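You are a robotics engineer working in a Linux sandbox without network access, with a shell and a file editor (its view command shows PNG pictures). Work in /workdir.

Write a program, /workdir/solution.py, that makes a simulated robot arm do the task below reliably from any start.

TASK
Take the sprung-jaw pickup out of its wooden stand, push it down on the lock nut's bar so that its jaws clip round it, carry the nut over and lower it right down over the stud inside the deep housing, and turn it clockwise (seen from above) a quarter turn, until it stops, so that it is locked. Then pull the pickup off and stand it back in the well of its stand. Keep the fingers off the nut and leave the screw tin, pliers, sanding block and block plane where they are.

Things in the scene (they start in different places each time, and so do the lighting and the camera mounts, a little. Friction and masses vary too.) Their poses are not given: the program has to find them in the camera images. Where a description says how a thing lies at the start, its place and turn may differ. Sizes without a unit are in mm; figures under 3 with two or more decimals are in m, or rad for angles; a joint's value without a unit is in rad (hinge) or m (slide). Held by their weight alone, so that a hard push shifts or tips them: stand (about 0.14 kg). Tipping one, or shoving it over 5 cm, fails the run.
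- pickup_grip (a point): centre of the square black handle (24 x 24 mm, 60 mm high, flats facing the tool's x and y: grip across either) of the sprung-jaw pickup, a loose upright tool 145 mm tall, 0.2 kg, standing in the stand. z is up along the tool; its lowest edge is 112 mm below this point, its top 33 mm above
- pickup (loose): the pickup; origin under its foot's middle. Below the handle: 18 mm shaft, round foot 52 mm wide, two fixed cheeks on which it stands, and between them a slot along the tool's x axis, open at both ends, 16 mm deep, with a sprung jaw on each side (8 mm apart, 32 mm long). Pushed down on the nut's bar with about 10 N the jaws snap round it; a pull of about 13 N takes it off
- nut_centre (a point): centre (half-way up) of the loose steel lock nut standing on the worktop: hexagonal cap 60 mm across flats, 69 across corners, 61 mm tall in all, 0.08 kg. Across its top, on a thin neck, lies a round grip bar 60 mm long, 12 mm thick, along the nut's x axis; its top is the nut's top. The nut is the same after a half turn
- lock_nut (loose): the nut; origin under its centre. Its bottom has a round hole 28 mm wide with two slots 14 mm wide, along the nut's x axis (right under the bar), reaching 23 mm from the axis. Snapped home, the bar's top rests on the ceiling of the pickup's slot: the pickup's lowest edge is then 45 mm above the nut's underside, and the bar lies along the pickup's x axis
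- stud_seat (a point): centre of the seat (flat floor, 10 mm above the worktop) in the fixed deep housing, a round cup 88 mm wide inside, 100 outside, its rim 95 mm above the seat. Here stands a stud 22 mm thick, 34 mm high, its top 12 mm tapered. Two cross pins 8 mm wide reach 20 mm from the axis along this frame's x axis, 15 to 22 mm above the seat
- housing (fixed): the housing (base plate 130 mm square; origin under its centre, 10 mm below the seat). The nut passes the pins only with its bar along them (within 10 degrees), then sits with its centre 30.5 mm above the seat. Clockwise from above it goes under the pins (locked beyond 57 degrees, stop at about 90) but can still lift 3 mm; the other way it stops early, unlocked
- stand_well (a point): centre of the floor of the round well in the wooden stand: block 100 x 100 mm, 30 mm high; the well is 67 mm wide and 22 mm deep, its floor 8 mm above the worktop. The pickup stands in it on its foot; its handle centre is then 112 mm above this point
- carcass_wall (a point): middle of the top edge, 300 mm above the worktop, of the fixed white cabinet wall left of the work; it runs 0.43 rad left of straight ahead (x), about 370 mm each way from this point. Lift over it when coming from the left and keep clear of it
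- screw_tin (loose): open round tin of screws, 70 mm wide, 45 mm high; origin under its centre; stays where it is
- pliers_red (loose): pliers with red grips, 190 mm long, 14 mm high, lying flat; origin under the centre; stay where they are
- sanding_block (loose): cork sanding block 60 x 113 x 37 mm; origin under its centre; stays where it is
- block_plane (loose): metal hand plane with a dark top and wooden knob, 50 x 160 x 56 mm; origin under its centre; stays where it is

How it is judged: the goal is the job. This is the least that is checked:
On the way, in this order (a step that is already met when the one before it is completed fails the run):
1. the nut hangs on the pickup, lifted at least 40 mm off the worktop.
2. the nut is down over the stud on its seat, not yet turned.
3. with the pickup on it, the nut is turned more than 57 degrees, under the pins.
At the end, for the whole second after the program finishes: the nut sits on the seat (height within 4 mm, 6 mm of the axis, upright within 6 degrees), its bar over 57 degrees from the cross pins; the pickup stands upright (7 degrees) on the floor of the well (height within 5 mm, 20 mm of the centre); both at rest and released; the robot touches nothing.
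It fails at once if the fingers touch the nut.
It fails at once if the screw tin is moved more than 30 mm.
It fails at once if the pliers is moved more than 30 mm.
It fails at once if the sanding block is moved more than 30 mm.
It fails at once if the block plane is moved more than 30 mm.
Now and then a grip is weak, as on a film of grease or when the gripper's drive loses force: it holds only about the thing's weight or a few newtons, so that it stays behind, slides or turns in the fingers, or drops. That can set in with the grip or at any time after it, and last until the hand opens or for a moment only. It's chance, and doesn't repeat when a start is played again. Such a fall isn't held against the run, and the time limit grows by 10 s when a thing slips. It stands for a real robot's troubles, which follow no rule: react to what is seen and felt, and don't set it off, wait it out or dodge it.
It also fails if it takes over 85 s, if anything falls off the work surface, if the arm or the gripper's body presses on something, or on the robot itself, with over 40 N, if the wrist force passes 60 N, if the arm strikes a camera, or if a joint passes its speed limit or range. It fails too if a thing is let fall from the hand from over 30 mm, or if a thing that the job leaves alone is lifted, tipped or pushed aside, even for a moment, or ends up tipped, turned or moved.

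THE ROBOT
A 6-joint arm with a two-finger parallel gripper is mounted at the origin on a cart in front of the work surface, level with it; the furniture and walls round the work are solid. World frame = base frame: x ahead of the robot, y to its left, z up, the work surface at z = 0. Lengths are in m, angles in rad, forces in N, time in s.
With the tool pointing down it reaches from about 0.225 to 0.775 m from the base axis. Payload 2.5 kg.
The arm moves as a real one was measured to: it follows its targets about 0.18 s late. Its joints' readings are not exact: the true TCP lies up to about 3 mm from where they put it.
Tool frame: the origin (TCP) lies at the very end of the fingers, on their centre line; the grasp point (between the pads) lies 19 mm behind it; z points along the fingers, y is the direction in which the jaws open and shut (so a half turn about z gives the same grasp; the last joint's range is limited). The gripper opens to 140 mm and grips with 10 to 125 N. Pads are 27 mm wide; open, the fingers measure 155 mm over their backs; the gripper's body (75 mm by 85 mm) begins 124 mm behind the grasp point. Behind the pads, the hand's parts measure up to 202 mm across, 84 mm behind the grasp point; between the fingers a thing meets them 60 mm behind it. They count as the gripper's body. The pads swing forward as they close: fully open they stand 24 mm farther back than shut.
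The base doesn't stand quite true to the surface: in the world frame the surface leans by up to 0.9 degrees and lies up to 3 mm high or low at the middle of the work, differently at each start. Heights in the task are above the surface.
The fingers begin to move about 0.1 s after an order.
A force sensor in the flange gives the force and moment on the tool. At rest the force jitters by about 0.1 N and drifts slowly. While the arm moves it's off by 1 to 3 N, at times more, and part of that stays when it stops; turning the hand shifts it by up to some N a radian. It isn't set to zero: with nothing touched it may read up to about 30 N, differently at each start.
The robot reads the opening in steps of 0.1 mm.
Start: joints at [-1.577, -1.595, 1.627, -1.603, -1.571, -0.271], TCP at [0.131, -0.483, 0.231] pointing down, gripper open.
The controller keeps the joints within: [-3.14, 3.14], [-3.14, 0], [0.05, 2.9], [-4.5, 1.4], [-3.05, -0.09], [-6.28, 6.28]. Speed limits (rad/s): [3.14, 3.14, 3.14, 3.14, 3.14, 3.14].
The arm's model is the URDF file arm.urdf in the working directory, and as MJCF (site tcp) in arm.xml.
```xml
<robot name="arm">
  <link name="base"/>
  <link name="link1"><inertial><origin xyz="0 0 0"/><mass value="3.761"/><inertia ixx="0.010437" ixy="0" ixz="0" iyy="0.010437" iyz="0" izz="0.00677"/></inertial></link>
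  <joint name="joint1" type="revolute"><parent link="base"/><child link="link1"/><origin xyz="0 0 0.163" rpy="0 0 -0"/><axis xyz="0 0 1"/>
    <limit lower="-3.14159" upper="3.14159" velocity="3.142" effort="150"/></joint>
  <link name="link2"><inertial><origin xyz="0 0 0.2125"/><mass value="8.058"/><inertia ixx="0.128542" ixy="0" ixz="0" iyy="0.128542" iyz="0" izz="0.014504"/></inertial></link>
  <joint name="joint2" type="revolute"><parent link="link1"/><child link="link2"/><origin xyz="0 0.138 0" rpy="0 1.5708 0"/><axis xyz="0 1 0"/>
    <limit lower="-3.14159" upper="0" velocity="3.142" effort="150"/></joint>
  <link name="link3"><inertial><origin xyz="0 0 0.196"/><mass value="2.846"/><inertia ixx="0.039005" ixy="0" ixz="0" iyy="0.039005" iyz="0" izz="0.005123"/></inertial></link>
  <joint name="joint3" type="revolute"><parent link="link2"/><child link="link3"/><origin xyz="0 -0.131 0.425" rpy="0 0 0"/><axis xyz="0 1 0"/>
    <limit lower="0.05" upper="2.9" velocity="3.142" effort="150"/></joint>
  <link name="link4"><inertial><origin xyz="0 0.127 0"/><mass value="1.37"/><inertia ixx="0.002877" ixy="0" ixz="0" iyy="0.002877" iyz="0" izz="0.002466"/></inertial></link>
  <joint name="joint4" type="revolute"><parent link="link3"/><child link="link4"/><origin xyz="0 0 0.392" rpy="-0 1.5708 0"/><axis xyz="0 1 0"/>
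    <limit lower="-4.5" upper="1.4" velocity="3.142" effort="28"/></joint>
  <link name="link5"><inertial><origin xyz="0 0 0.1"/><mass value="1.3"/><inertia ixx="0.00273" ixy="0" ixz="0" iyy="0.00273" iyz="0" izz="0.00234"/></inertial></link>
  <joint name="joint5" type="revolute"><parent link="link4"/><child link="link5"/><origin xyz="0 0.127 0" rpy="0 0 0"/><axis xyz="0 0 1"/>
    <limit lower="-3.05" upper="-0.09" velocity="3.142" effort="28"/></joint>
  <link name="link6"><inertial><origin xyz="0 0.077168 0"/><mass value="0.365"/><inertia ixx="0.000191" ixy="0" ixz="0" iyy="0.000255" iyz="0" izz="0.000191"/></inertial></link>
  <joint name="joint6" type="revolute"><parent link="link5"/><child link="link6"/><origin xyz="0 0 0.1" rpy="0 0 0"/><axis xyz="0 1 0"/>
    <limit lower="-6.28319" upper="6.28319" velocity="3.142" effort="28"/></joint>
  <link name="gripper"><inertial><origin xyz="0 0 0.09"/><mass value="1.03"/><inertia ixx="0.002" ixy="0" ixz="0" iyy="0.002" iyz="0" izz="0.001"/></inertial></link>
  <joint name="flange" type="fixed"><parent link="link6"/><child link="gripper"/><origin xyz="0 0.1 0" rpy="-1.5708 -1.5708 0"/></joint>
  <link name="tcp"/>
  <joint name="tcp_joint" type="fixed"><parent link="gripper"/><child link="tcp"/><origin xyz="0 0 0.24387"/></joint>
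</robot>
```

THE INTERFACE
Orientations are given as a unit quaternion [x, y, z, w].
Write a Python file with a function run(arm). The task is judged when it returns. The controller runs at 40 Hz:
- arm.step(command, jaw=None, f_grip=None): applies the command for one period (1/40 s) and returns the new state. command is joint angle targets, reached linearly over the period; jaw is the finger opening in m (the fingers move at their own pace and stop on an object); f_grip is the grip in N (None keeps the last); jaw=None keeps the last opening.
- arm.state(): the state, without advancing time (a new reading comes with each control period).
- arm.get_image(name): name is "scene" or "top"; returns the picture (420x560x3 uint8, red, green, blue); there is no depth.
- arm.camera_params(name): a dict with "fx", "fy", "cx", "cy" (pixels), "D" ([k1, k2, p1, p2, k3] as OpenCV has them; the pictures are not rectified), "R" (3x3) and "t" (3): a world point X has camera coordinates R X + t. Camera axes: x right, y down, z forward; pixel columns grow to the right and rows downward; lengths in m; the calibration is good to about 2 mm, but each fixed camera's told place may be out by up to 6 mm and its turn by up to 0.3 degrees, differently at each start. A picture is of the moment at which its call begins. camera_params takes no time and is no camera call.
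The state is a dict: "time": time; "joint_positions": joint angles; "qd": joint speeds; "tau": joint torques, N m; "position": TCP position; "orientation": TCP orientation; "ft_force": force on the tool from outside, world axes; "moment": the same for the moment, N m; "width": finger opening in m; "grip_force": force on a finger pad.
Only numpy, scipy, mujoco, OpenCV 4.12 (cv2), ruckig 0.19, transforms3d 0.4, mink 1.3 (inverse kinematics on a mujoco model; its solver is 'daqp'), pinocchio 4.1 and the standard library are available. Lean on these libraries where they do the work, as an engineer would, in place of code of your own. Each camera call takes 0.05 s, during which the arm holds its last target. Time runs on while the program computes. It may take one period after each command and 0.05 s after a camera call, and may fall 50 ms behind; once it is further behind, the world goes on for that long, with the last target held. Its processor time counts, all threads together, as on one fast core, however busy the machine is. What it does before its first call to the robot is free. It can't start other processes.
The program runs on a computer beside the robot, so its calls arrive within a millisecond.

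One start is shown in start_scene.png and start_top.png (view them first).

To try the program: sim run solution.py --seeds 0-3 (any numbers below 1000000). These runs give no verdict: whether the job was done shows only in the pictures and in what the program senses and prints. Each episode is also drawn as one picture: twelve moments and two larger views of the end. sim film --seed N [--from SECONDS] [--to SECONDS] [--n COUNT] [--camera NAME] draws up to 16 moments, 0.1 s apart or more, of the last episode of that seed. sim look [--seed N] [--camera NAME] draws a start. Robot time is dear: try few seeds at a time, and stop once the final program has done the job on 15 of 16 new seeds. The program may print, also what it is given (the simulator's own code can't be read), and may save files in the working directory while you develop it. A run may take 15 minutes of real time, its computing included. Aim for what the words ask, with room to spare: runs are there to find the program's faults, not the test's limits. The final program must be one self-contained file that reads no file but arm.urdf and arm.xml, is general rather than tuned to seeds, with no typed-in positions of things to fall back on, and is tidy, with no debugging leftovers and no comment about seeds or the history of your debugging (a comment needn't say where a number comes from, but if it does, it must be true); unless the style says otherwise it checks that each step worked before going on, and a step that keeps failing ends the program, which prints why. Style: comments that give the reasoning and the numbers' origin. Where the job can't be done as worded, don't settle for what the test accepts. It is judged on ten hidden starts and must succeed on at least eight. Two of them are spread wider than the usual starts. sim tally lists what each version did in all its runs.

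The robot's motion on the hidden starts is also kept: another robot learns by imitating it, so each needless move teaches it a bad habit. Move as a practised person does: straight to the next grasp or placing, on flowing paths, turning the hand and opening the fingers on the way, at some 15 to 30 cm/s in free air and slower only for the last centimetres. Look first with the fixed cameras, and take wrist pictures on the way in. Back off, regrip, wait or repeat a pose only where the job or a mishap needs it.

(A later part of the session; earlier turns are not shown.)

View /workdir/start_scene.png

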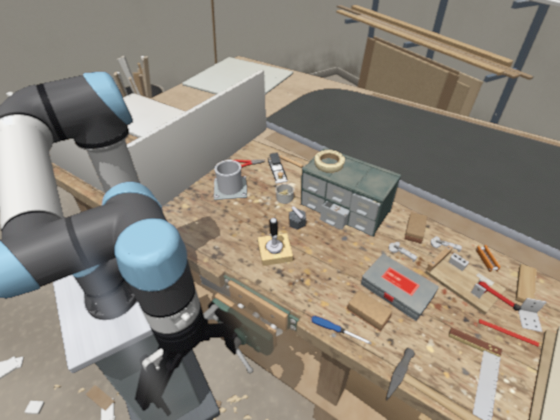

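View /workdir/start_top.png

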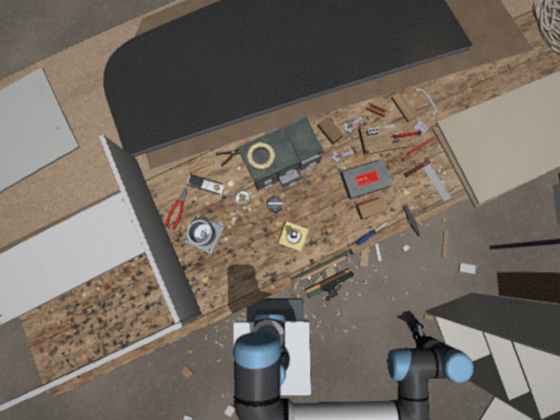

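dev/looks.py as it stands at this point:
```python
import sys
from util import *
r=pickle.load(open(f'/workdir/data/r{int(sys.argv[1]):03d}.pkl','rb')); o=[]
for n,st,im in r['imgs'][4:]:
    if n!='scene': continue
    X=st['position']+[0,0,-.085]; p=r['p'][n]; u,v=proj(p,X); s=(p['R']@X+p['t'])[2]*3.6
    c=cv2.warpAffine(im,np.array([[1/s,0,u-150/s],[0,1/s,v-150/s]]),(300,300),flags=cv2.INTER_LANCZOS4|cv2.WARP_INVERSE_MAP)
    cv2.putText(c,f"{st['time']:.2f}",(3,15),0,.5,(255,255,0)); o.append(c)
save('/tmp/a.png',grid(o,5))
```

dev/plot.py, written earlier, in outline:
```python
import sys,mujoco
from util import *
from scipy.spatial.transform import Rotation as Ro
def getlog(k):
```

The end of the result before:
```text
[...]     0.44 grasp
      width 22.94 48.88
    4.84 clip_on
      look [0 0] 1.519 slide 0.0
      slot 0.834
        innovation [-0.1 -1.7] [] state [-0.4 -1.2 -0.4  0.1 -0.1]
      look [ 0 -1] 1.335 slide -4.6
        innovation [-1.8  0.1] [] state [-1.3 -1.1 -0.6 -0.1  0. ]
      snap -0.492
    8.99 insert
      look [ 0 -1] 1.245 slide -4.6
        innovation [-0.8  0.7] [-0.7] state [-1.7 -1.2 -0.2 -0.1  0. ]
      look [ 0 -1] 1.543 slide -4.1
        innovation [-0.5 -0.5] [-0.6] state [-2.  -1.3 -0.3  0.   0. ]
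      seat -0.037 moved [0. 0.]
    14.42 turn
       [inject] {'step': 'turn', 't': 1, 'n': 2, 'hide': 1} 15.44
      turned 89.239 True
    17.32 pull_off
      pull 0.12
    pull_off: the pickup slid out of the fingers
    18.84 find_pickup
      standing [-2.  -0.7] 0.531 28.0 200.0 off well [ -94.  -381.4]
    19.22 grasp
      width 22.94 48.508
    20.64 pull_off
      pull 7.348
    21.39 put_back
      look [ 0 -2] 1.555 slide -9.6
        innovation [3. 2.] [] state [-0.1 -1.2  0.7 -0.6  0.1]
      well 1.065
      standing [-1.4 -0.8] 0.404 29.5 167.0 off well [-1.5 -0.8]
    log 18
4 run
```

```bash
cd /workdir/dev; python3 plot.py 19 5 29; cp /tmp/p.png /tmp/p1.png; python3 plot.py 16 16.3 26; python3 looks.py 19; cp /tmp/a.png /tmp/a1.png; python3 looks.py 16; python3 -c "
import cv2,numpy as np; cv2.imwrite('/tmp/a.png',np.vstack([cv2.imread(f'/tmp/a{k}.png') for k in (1,'')]))"
```

View /tmp/p1.png

View /tmp/p.png

View /tmp/a.png

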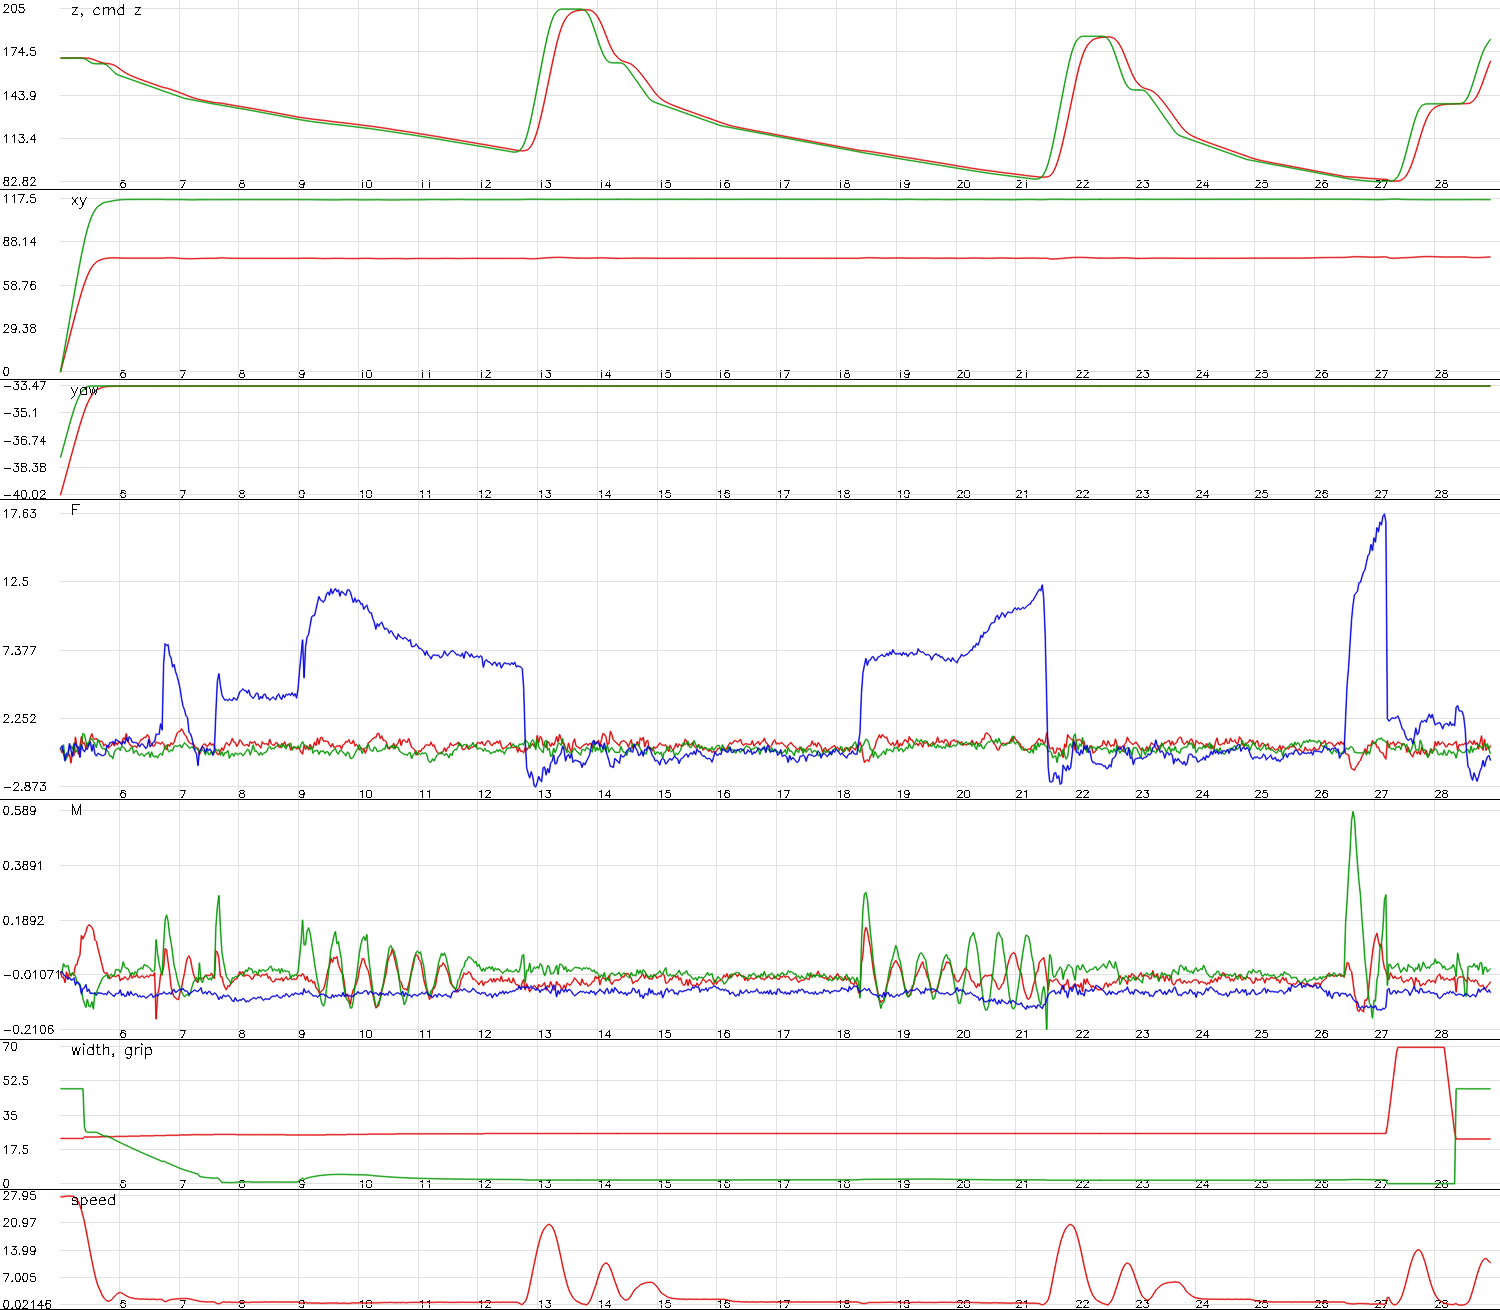

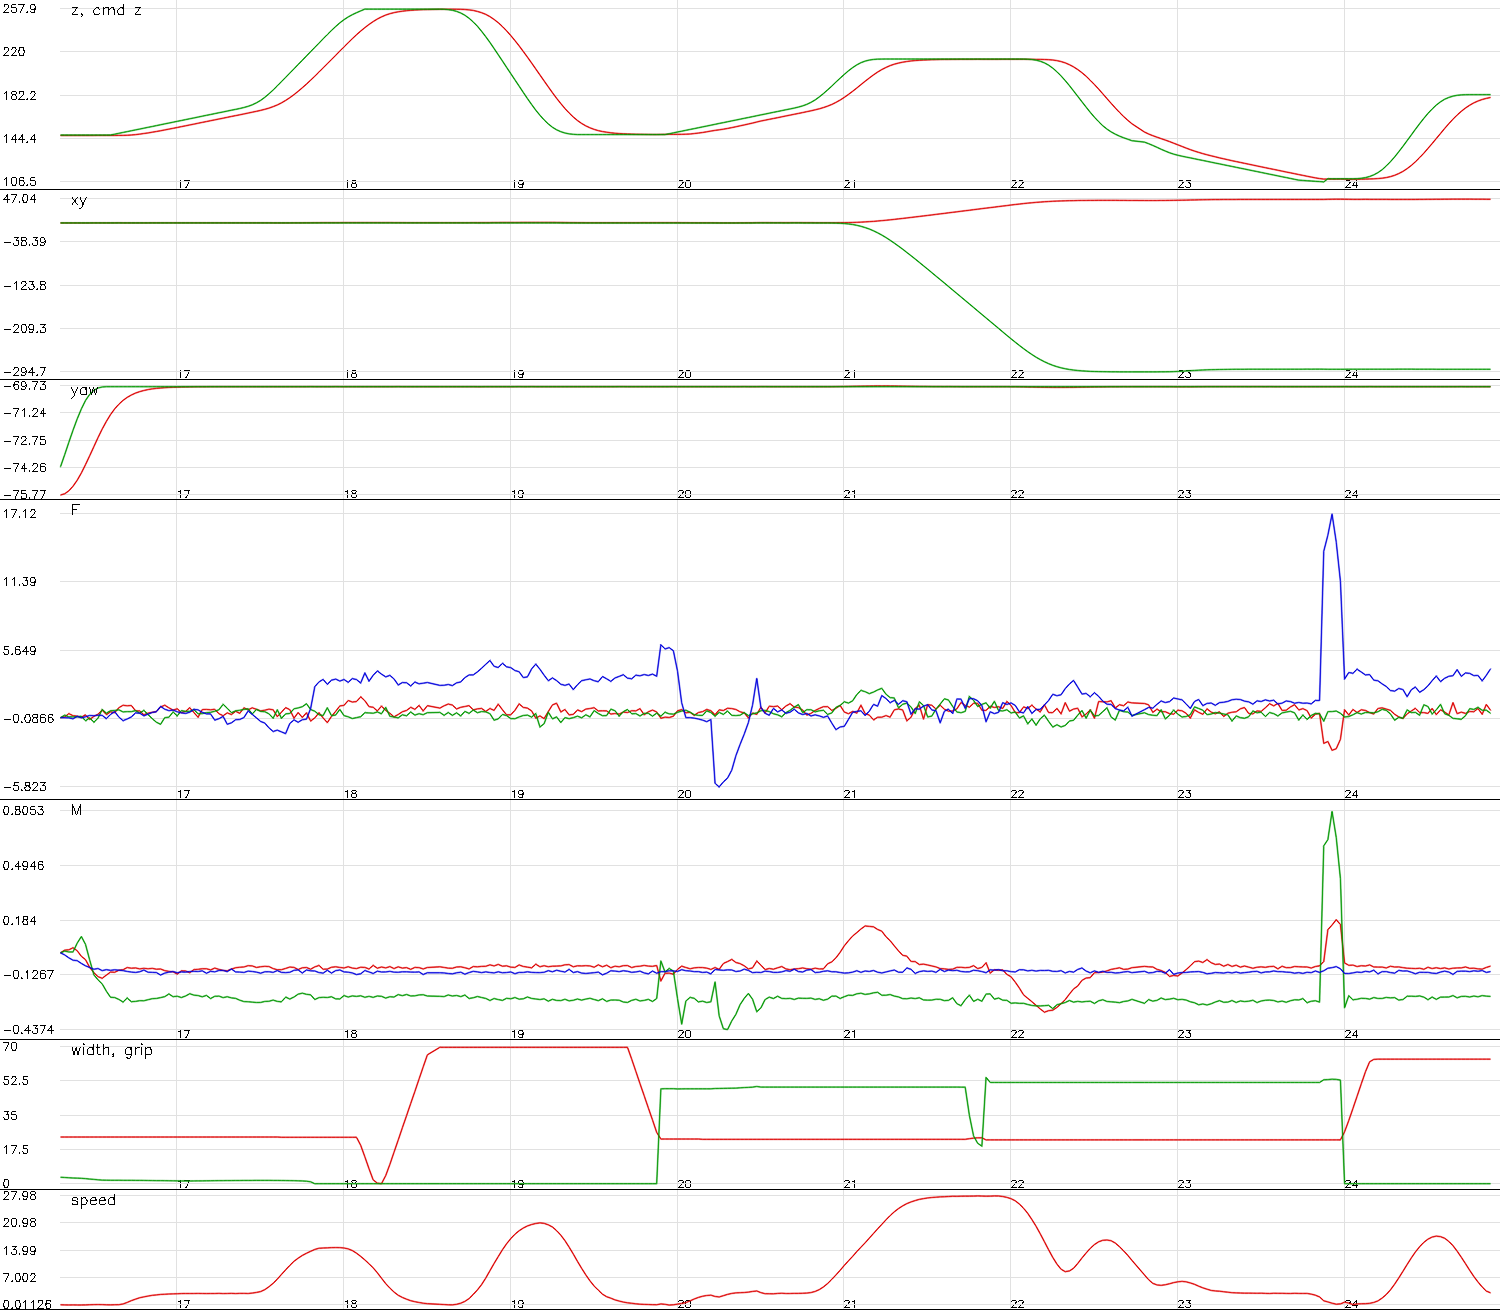

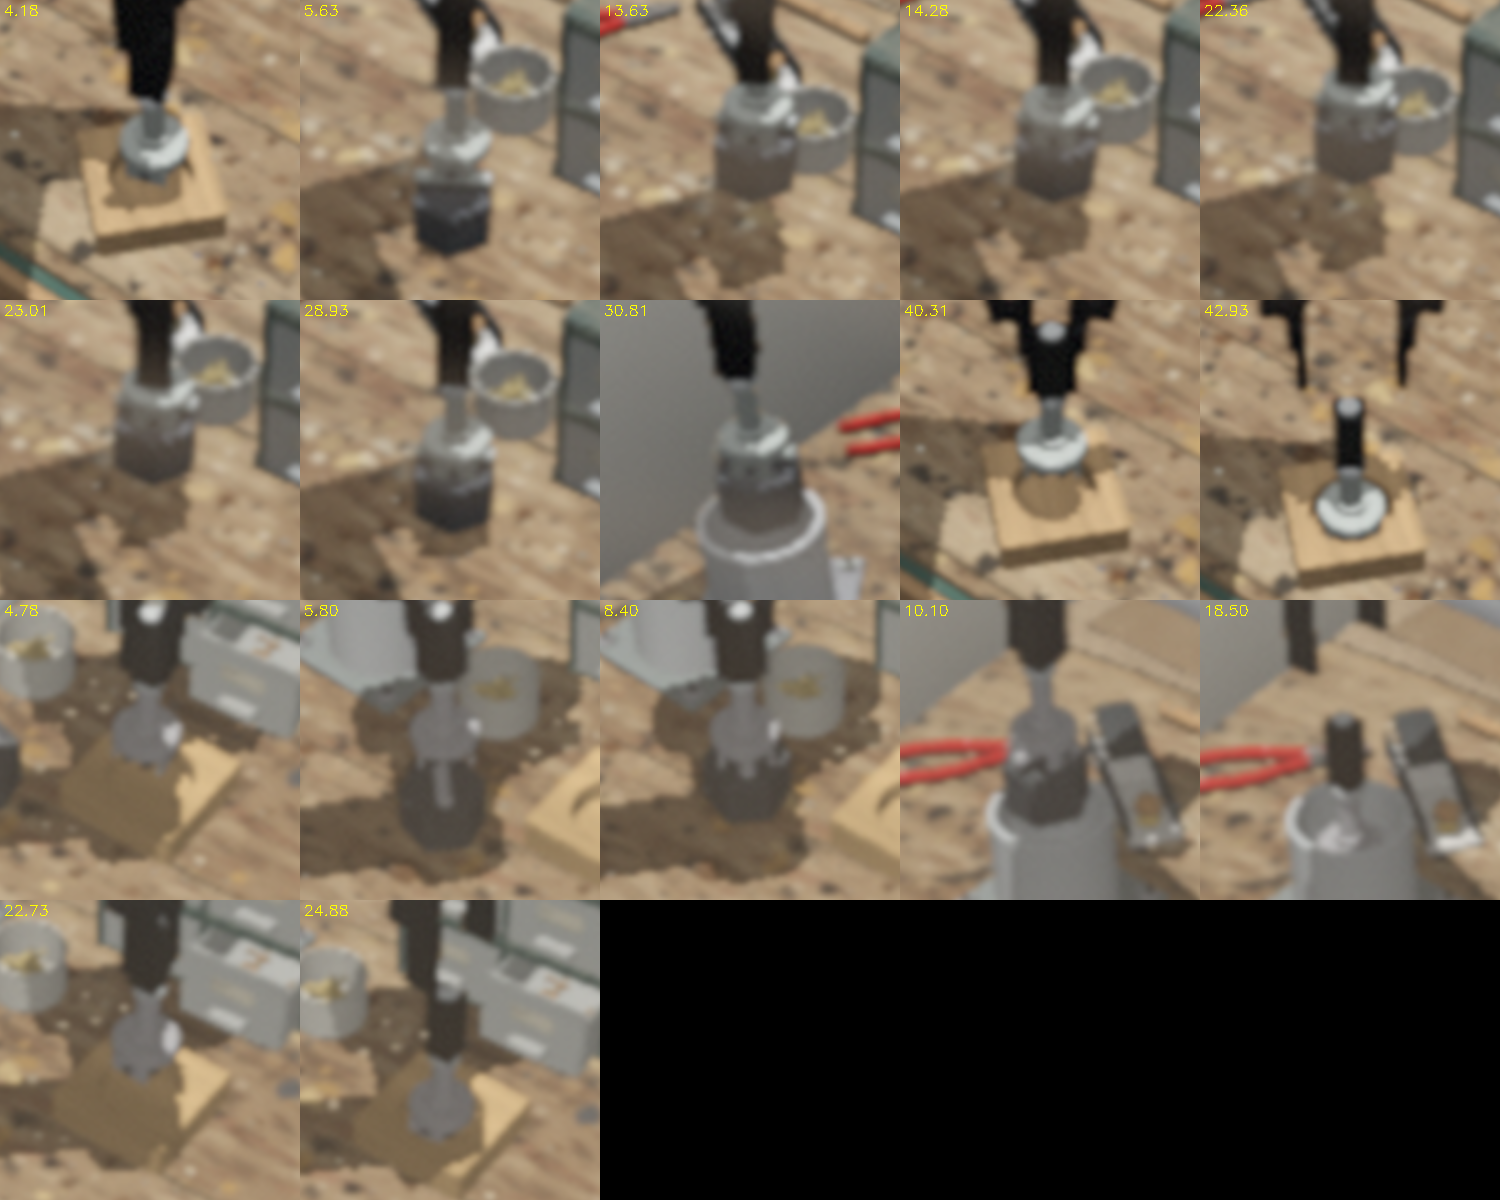

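```bash
cd /workdir/dev; export OPENBLAS_NUM_THREADS=1; cat > t19.py <<'E'
exec(open('t18.py').read().split('J2=')[0])
for k,lay,bg,looks in RUNS:
    cam=lay.cameras['scene']; out=[]
    for i,(st,im,y,dz) in enumerate(looks+[(looks[3][0],bg,looks[3][2],looks[3][3])]):
        foot=st['position']+[0,0,-HANG-dz]; B=[NUT.at(foot-SNAPPED*UP,y)]
        pa=Patch(cam,im,B,6,[PICKUP_BELOW_HAND.at(foot,y)]); out.append(pa.match(B,2)[1])
    print(k,'present %.2f %.2f'%tuple(out[2:4]),' absent %.2f %.2f %.2f'%(out[0],out[4],out[5]),'on table %.2f'%out[1])
E
python3 t19.py; python3 -c "
from plot import *
for k in (9,10,11,12,13,14,15,16,17,18):
    r,L=getlog(k); h=(L['w']<.0245)&(L['w']>.02); g=L['g'][h]; dt=np.diff(L['t']); i=np.flatnonzero(dt>.03)
    print(k,np.percentile(g,[0,1,50,100]).round(1),[(round(L['t'][j],1),round(dt[j],3)) for j in i])
"
```

```text
2 present 0.39 0.67  absent 0.36 0.31 0.17 on table 0.21
3 present 0.44 0.64  absent 0.21 0.08 0.11 on table 0.20
5 present 0.44 0.69  absent 0.23 0.27 0.02 on table 0.13
6 present 0.55 0.66  absent 0.16 0.09 0.10 on table 0.16
9 present 0.59 0.64  absent 0.27 0.26 0.15 on table 0.23
10 present 0.52 0.67  absent 0.30 0.27 0.26 on table 0.28
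11 present 0.58 0.62  absent 0.27 0.27 0.15 on table 0.23
12 present 0.44 0.59  absent 0.34 0.24 0.19 on table 0.21
13 present 0.52 0.68  absent 0.35 0.12 0.21 on table 0.26
14 present 0.26 0.61  absent 0.14 0.03 0.13 on table 0.23
15 present 0.66 0.64  absent 0.34 0.27 0.29 on table 0.39
9 [29.3 48.6 49.  50.7] [(np.float64(5.3), np.float64(0.075)), (np.float64(6.3), np.float64(0.075)), (np.float64(9.2), np.float64(0.075)), (np.float64(11.0), np.float64(0.075)), (np.float64(20.5), np.float64(0.075))]
10 [26.  48.6 49.1 51. ] [(np.float64(4.1), np.float64(0.075)), (np.float64(5.3), np.float64(0.075)), (np.float64(7.5), np.float64(0.075)), (np.float64(9.1), np.float64(0.075)), (np.float64(18.6), np.float64(0.075))]
11 [29.3 48.6 49.  50.6] [(np.float64(5.1), np.float64(0.075)), (np.float64(6.2), np.float64(0.075)), (np.float64(8.8), np.float64(0.075)), (np.float64(10.5), np.float64(0.075)), (np.float64(19.8), np.float64(0.075))]
12 [12.5 12.9 49.8 52.6] [(np.float64(4.1), np.float64(0.075)), (np.float64(5.7), np.float64(0.075)), (np.float64(8.5), np.float64(0.075)), (np.float64(10.3), np.float64(0.075)), (np.float64(20.1), np.float64(0.075))]
13 [24.7 48.6 49.  51. ] [(np.float64(5.7), np.float64(0.075)), (np.float64(7.0), np.float64(0.075)), (np.float64(9.6), np.float64(0.075)), (np.float64(11.8), np.float64(0.075)), (np.float64(21.9), np.float64(0.075))]
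14 [26.9 48.6 49.  51.2] [(np.float64(5.7), np.float64(0.075)), (np.float64(6.8), np.float64(0.075)), (np.float64(9.4), np.float64(0.075)), (np.float64(11.8), np.float64(0.075)), (np.float64(21.3), np.float64(0.075))]
15 [ 0.  11.1 49.  51.6] [(np.float64(4.6), np.float64(0.075)), (np.float64(5.6), np.float64(0.075)), (np.float64(7.5), np.float64(0.075)), (np.float64(8.7), np.float64(0.075)), (np.float64(11.3), np.float64(0.075)), (np.float64(12.8), np.float64(0.075)), (np.float64(21.6), np.float64(0.075))]
16 [ 0.   0.  48.7 54.6] [(np.float64(4.8), np.float64(0.075)), (np.float64(5.8), np.float64(0.075)), (np.float64(8.4), np.float64(0.075)), (np.float64(10.1), np.float64(0.075)), (np.float64(18.5), np.float64(0.075)), (np.float64(22.7), np.float64(0.075))]
17 [ 0.   0.  48.7 50.9] [(np.float64(4.2), np.float64(0.075)), (np.float64(5.4), np.float64(0.075)), (np.float64(8.0), np.float64(0.075)), (np.float64(9.0), np.float64(0.075)), (np.float64(11.0), np.float64(0.075)), (np.float64(12.6), np.float64(0.075)), (np.float64(22.0), np.float64(0.075))]
18 [ 0.   0.  49.  51.1] [(np.float64(5.4), np.float64(0.075)), (np.float64(6.9), np.float64(0.075)), (np.float64(9.5), np.float64(0.075)), (np.float64(10.9), np.float64(0.075)), (np.float64(19.2), np.float64(0.075)), (np.float64(23.7), np.float64(0.075))]
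```

```bash
cd /workdir/dev; python3 -c "
from plot import *
np.set_printoptions(suppress=True,precision=1,linewidth=200)
for k in range(1,16):
    r,L=getlog(k); h=(L['w']<.0255)&(L['w']>.02)&np.array([s['jaw']==0 for s in r['log']])&(L['g']<42); h&=np.roll(h,1)|np.roll(h,-1)
    if h.any(): print(k,L['t'][h][[0,-1]],L['g'][h],L['w'][h][[0,-1]]*1e3,L['p'][h][[0,-1],2]*1e3)
"; python3 plot.py 12 17 23.5
```

View /tmp/p.png

```text
12 [6.4 6.9] [22.  15.9 13.9 13.3 13.  12.9 12.9 12.9 12.9 12.9 12.9 12.9 12.9 12.9 12.9 12.8 12.5 12.8 12.9 13.  13. ] [23.5 23.7] [153.9 146.6]
15 [4.2 4.7] [22.8 16.5 14.6 13.9 13.4 12.8 12.1 11.3 10.6  9.8  9.1  8.4  7.8 10.6 12.2 13.  13.2 13.2 13.2 13.1] [23.5 22.3] [101.5 149.5]
```

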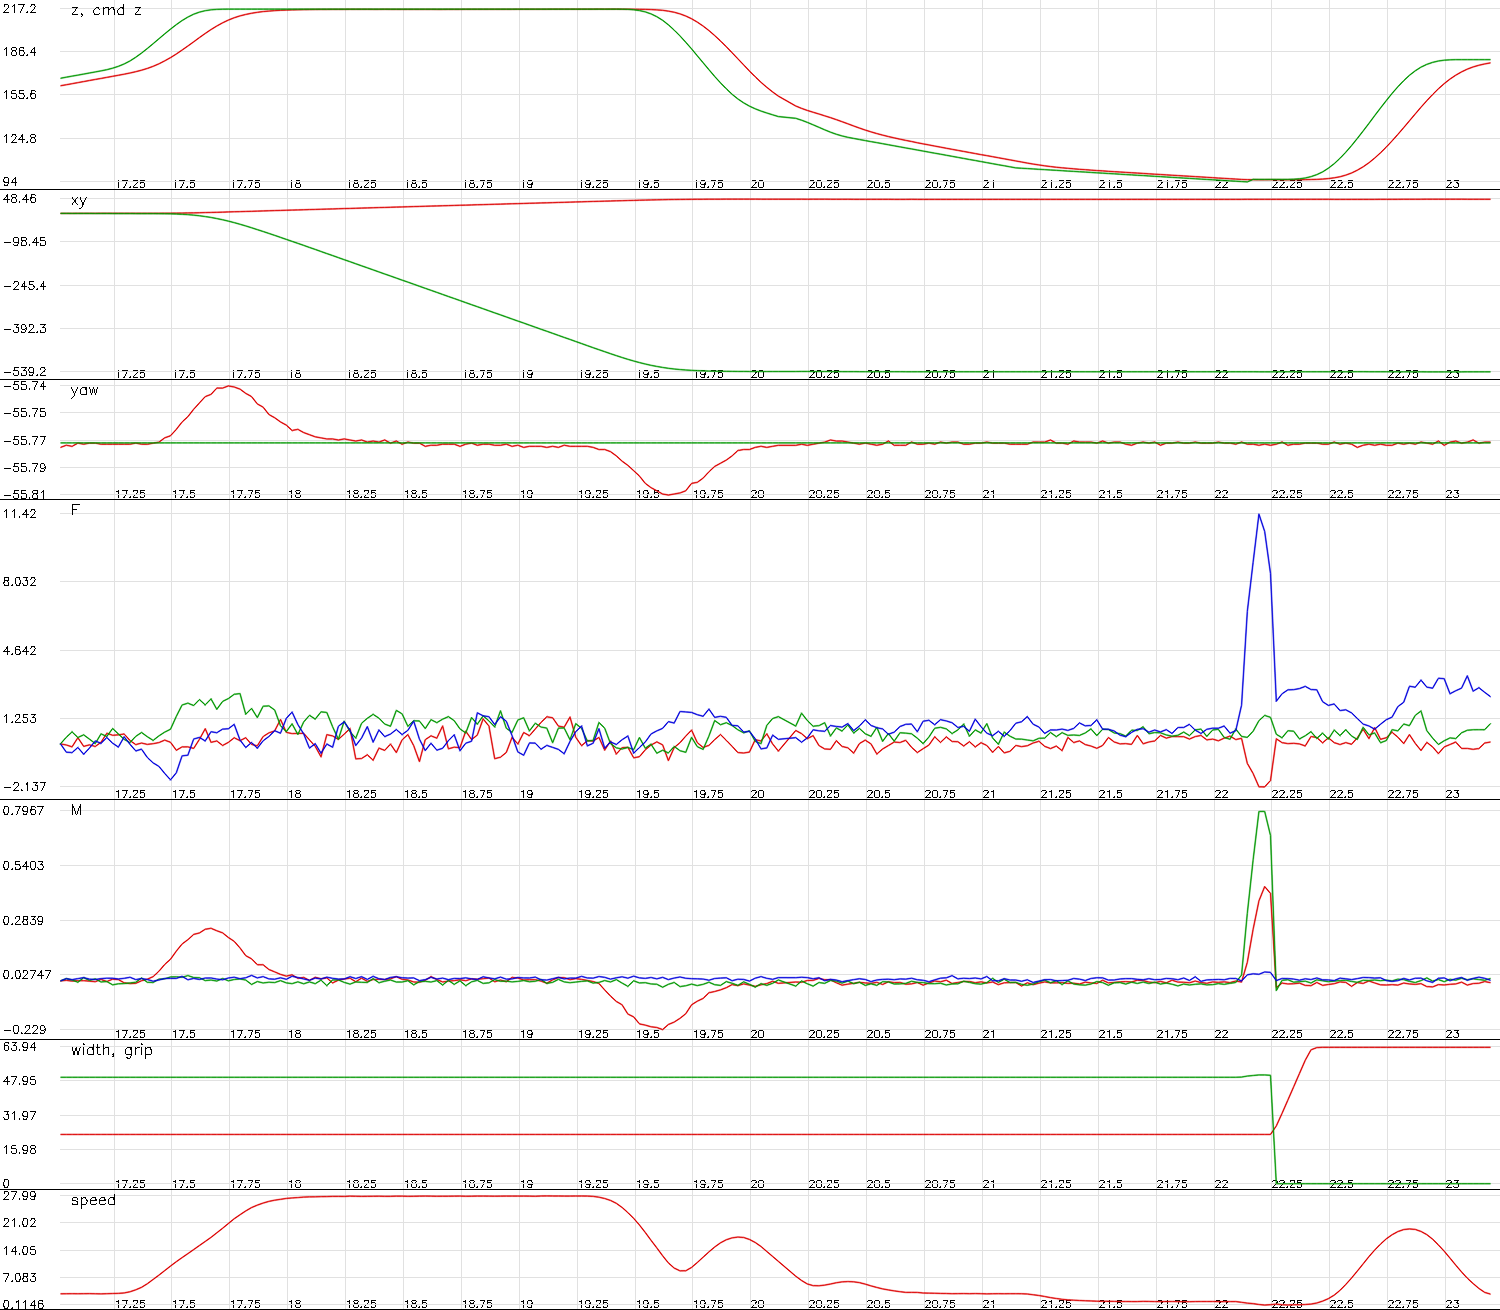

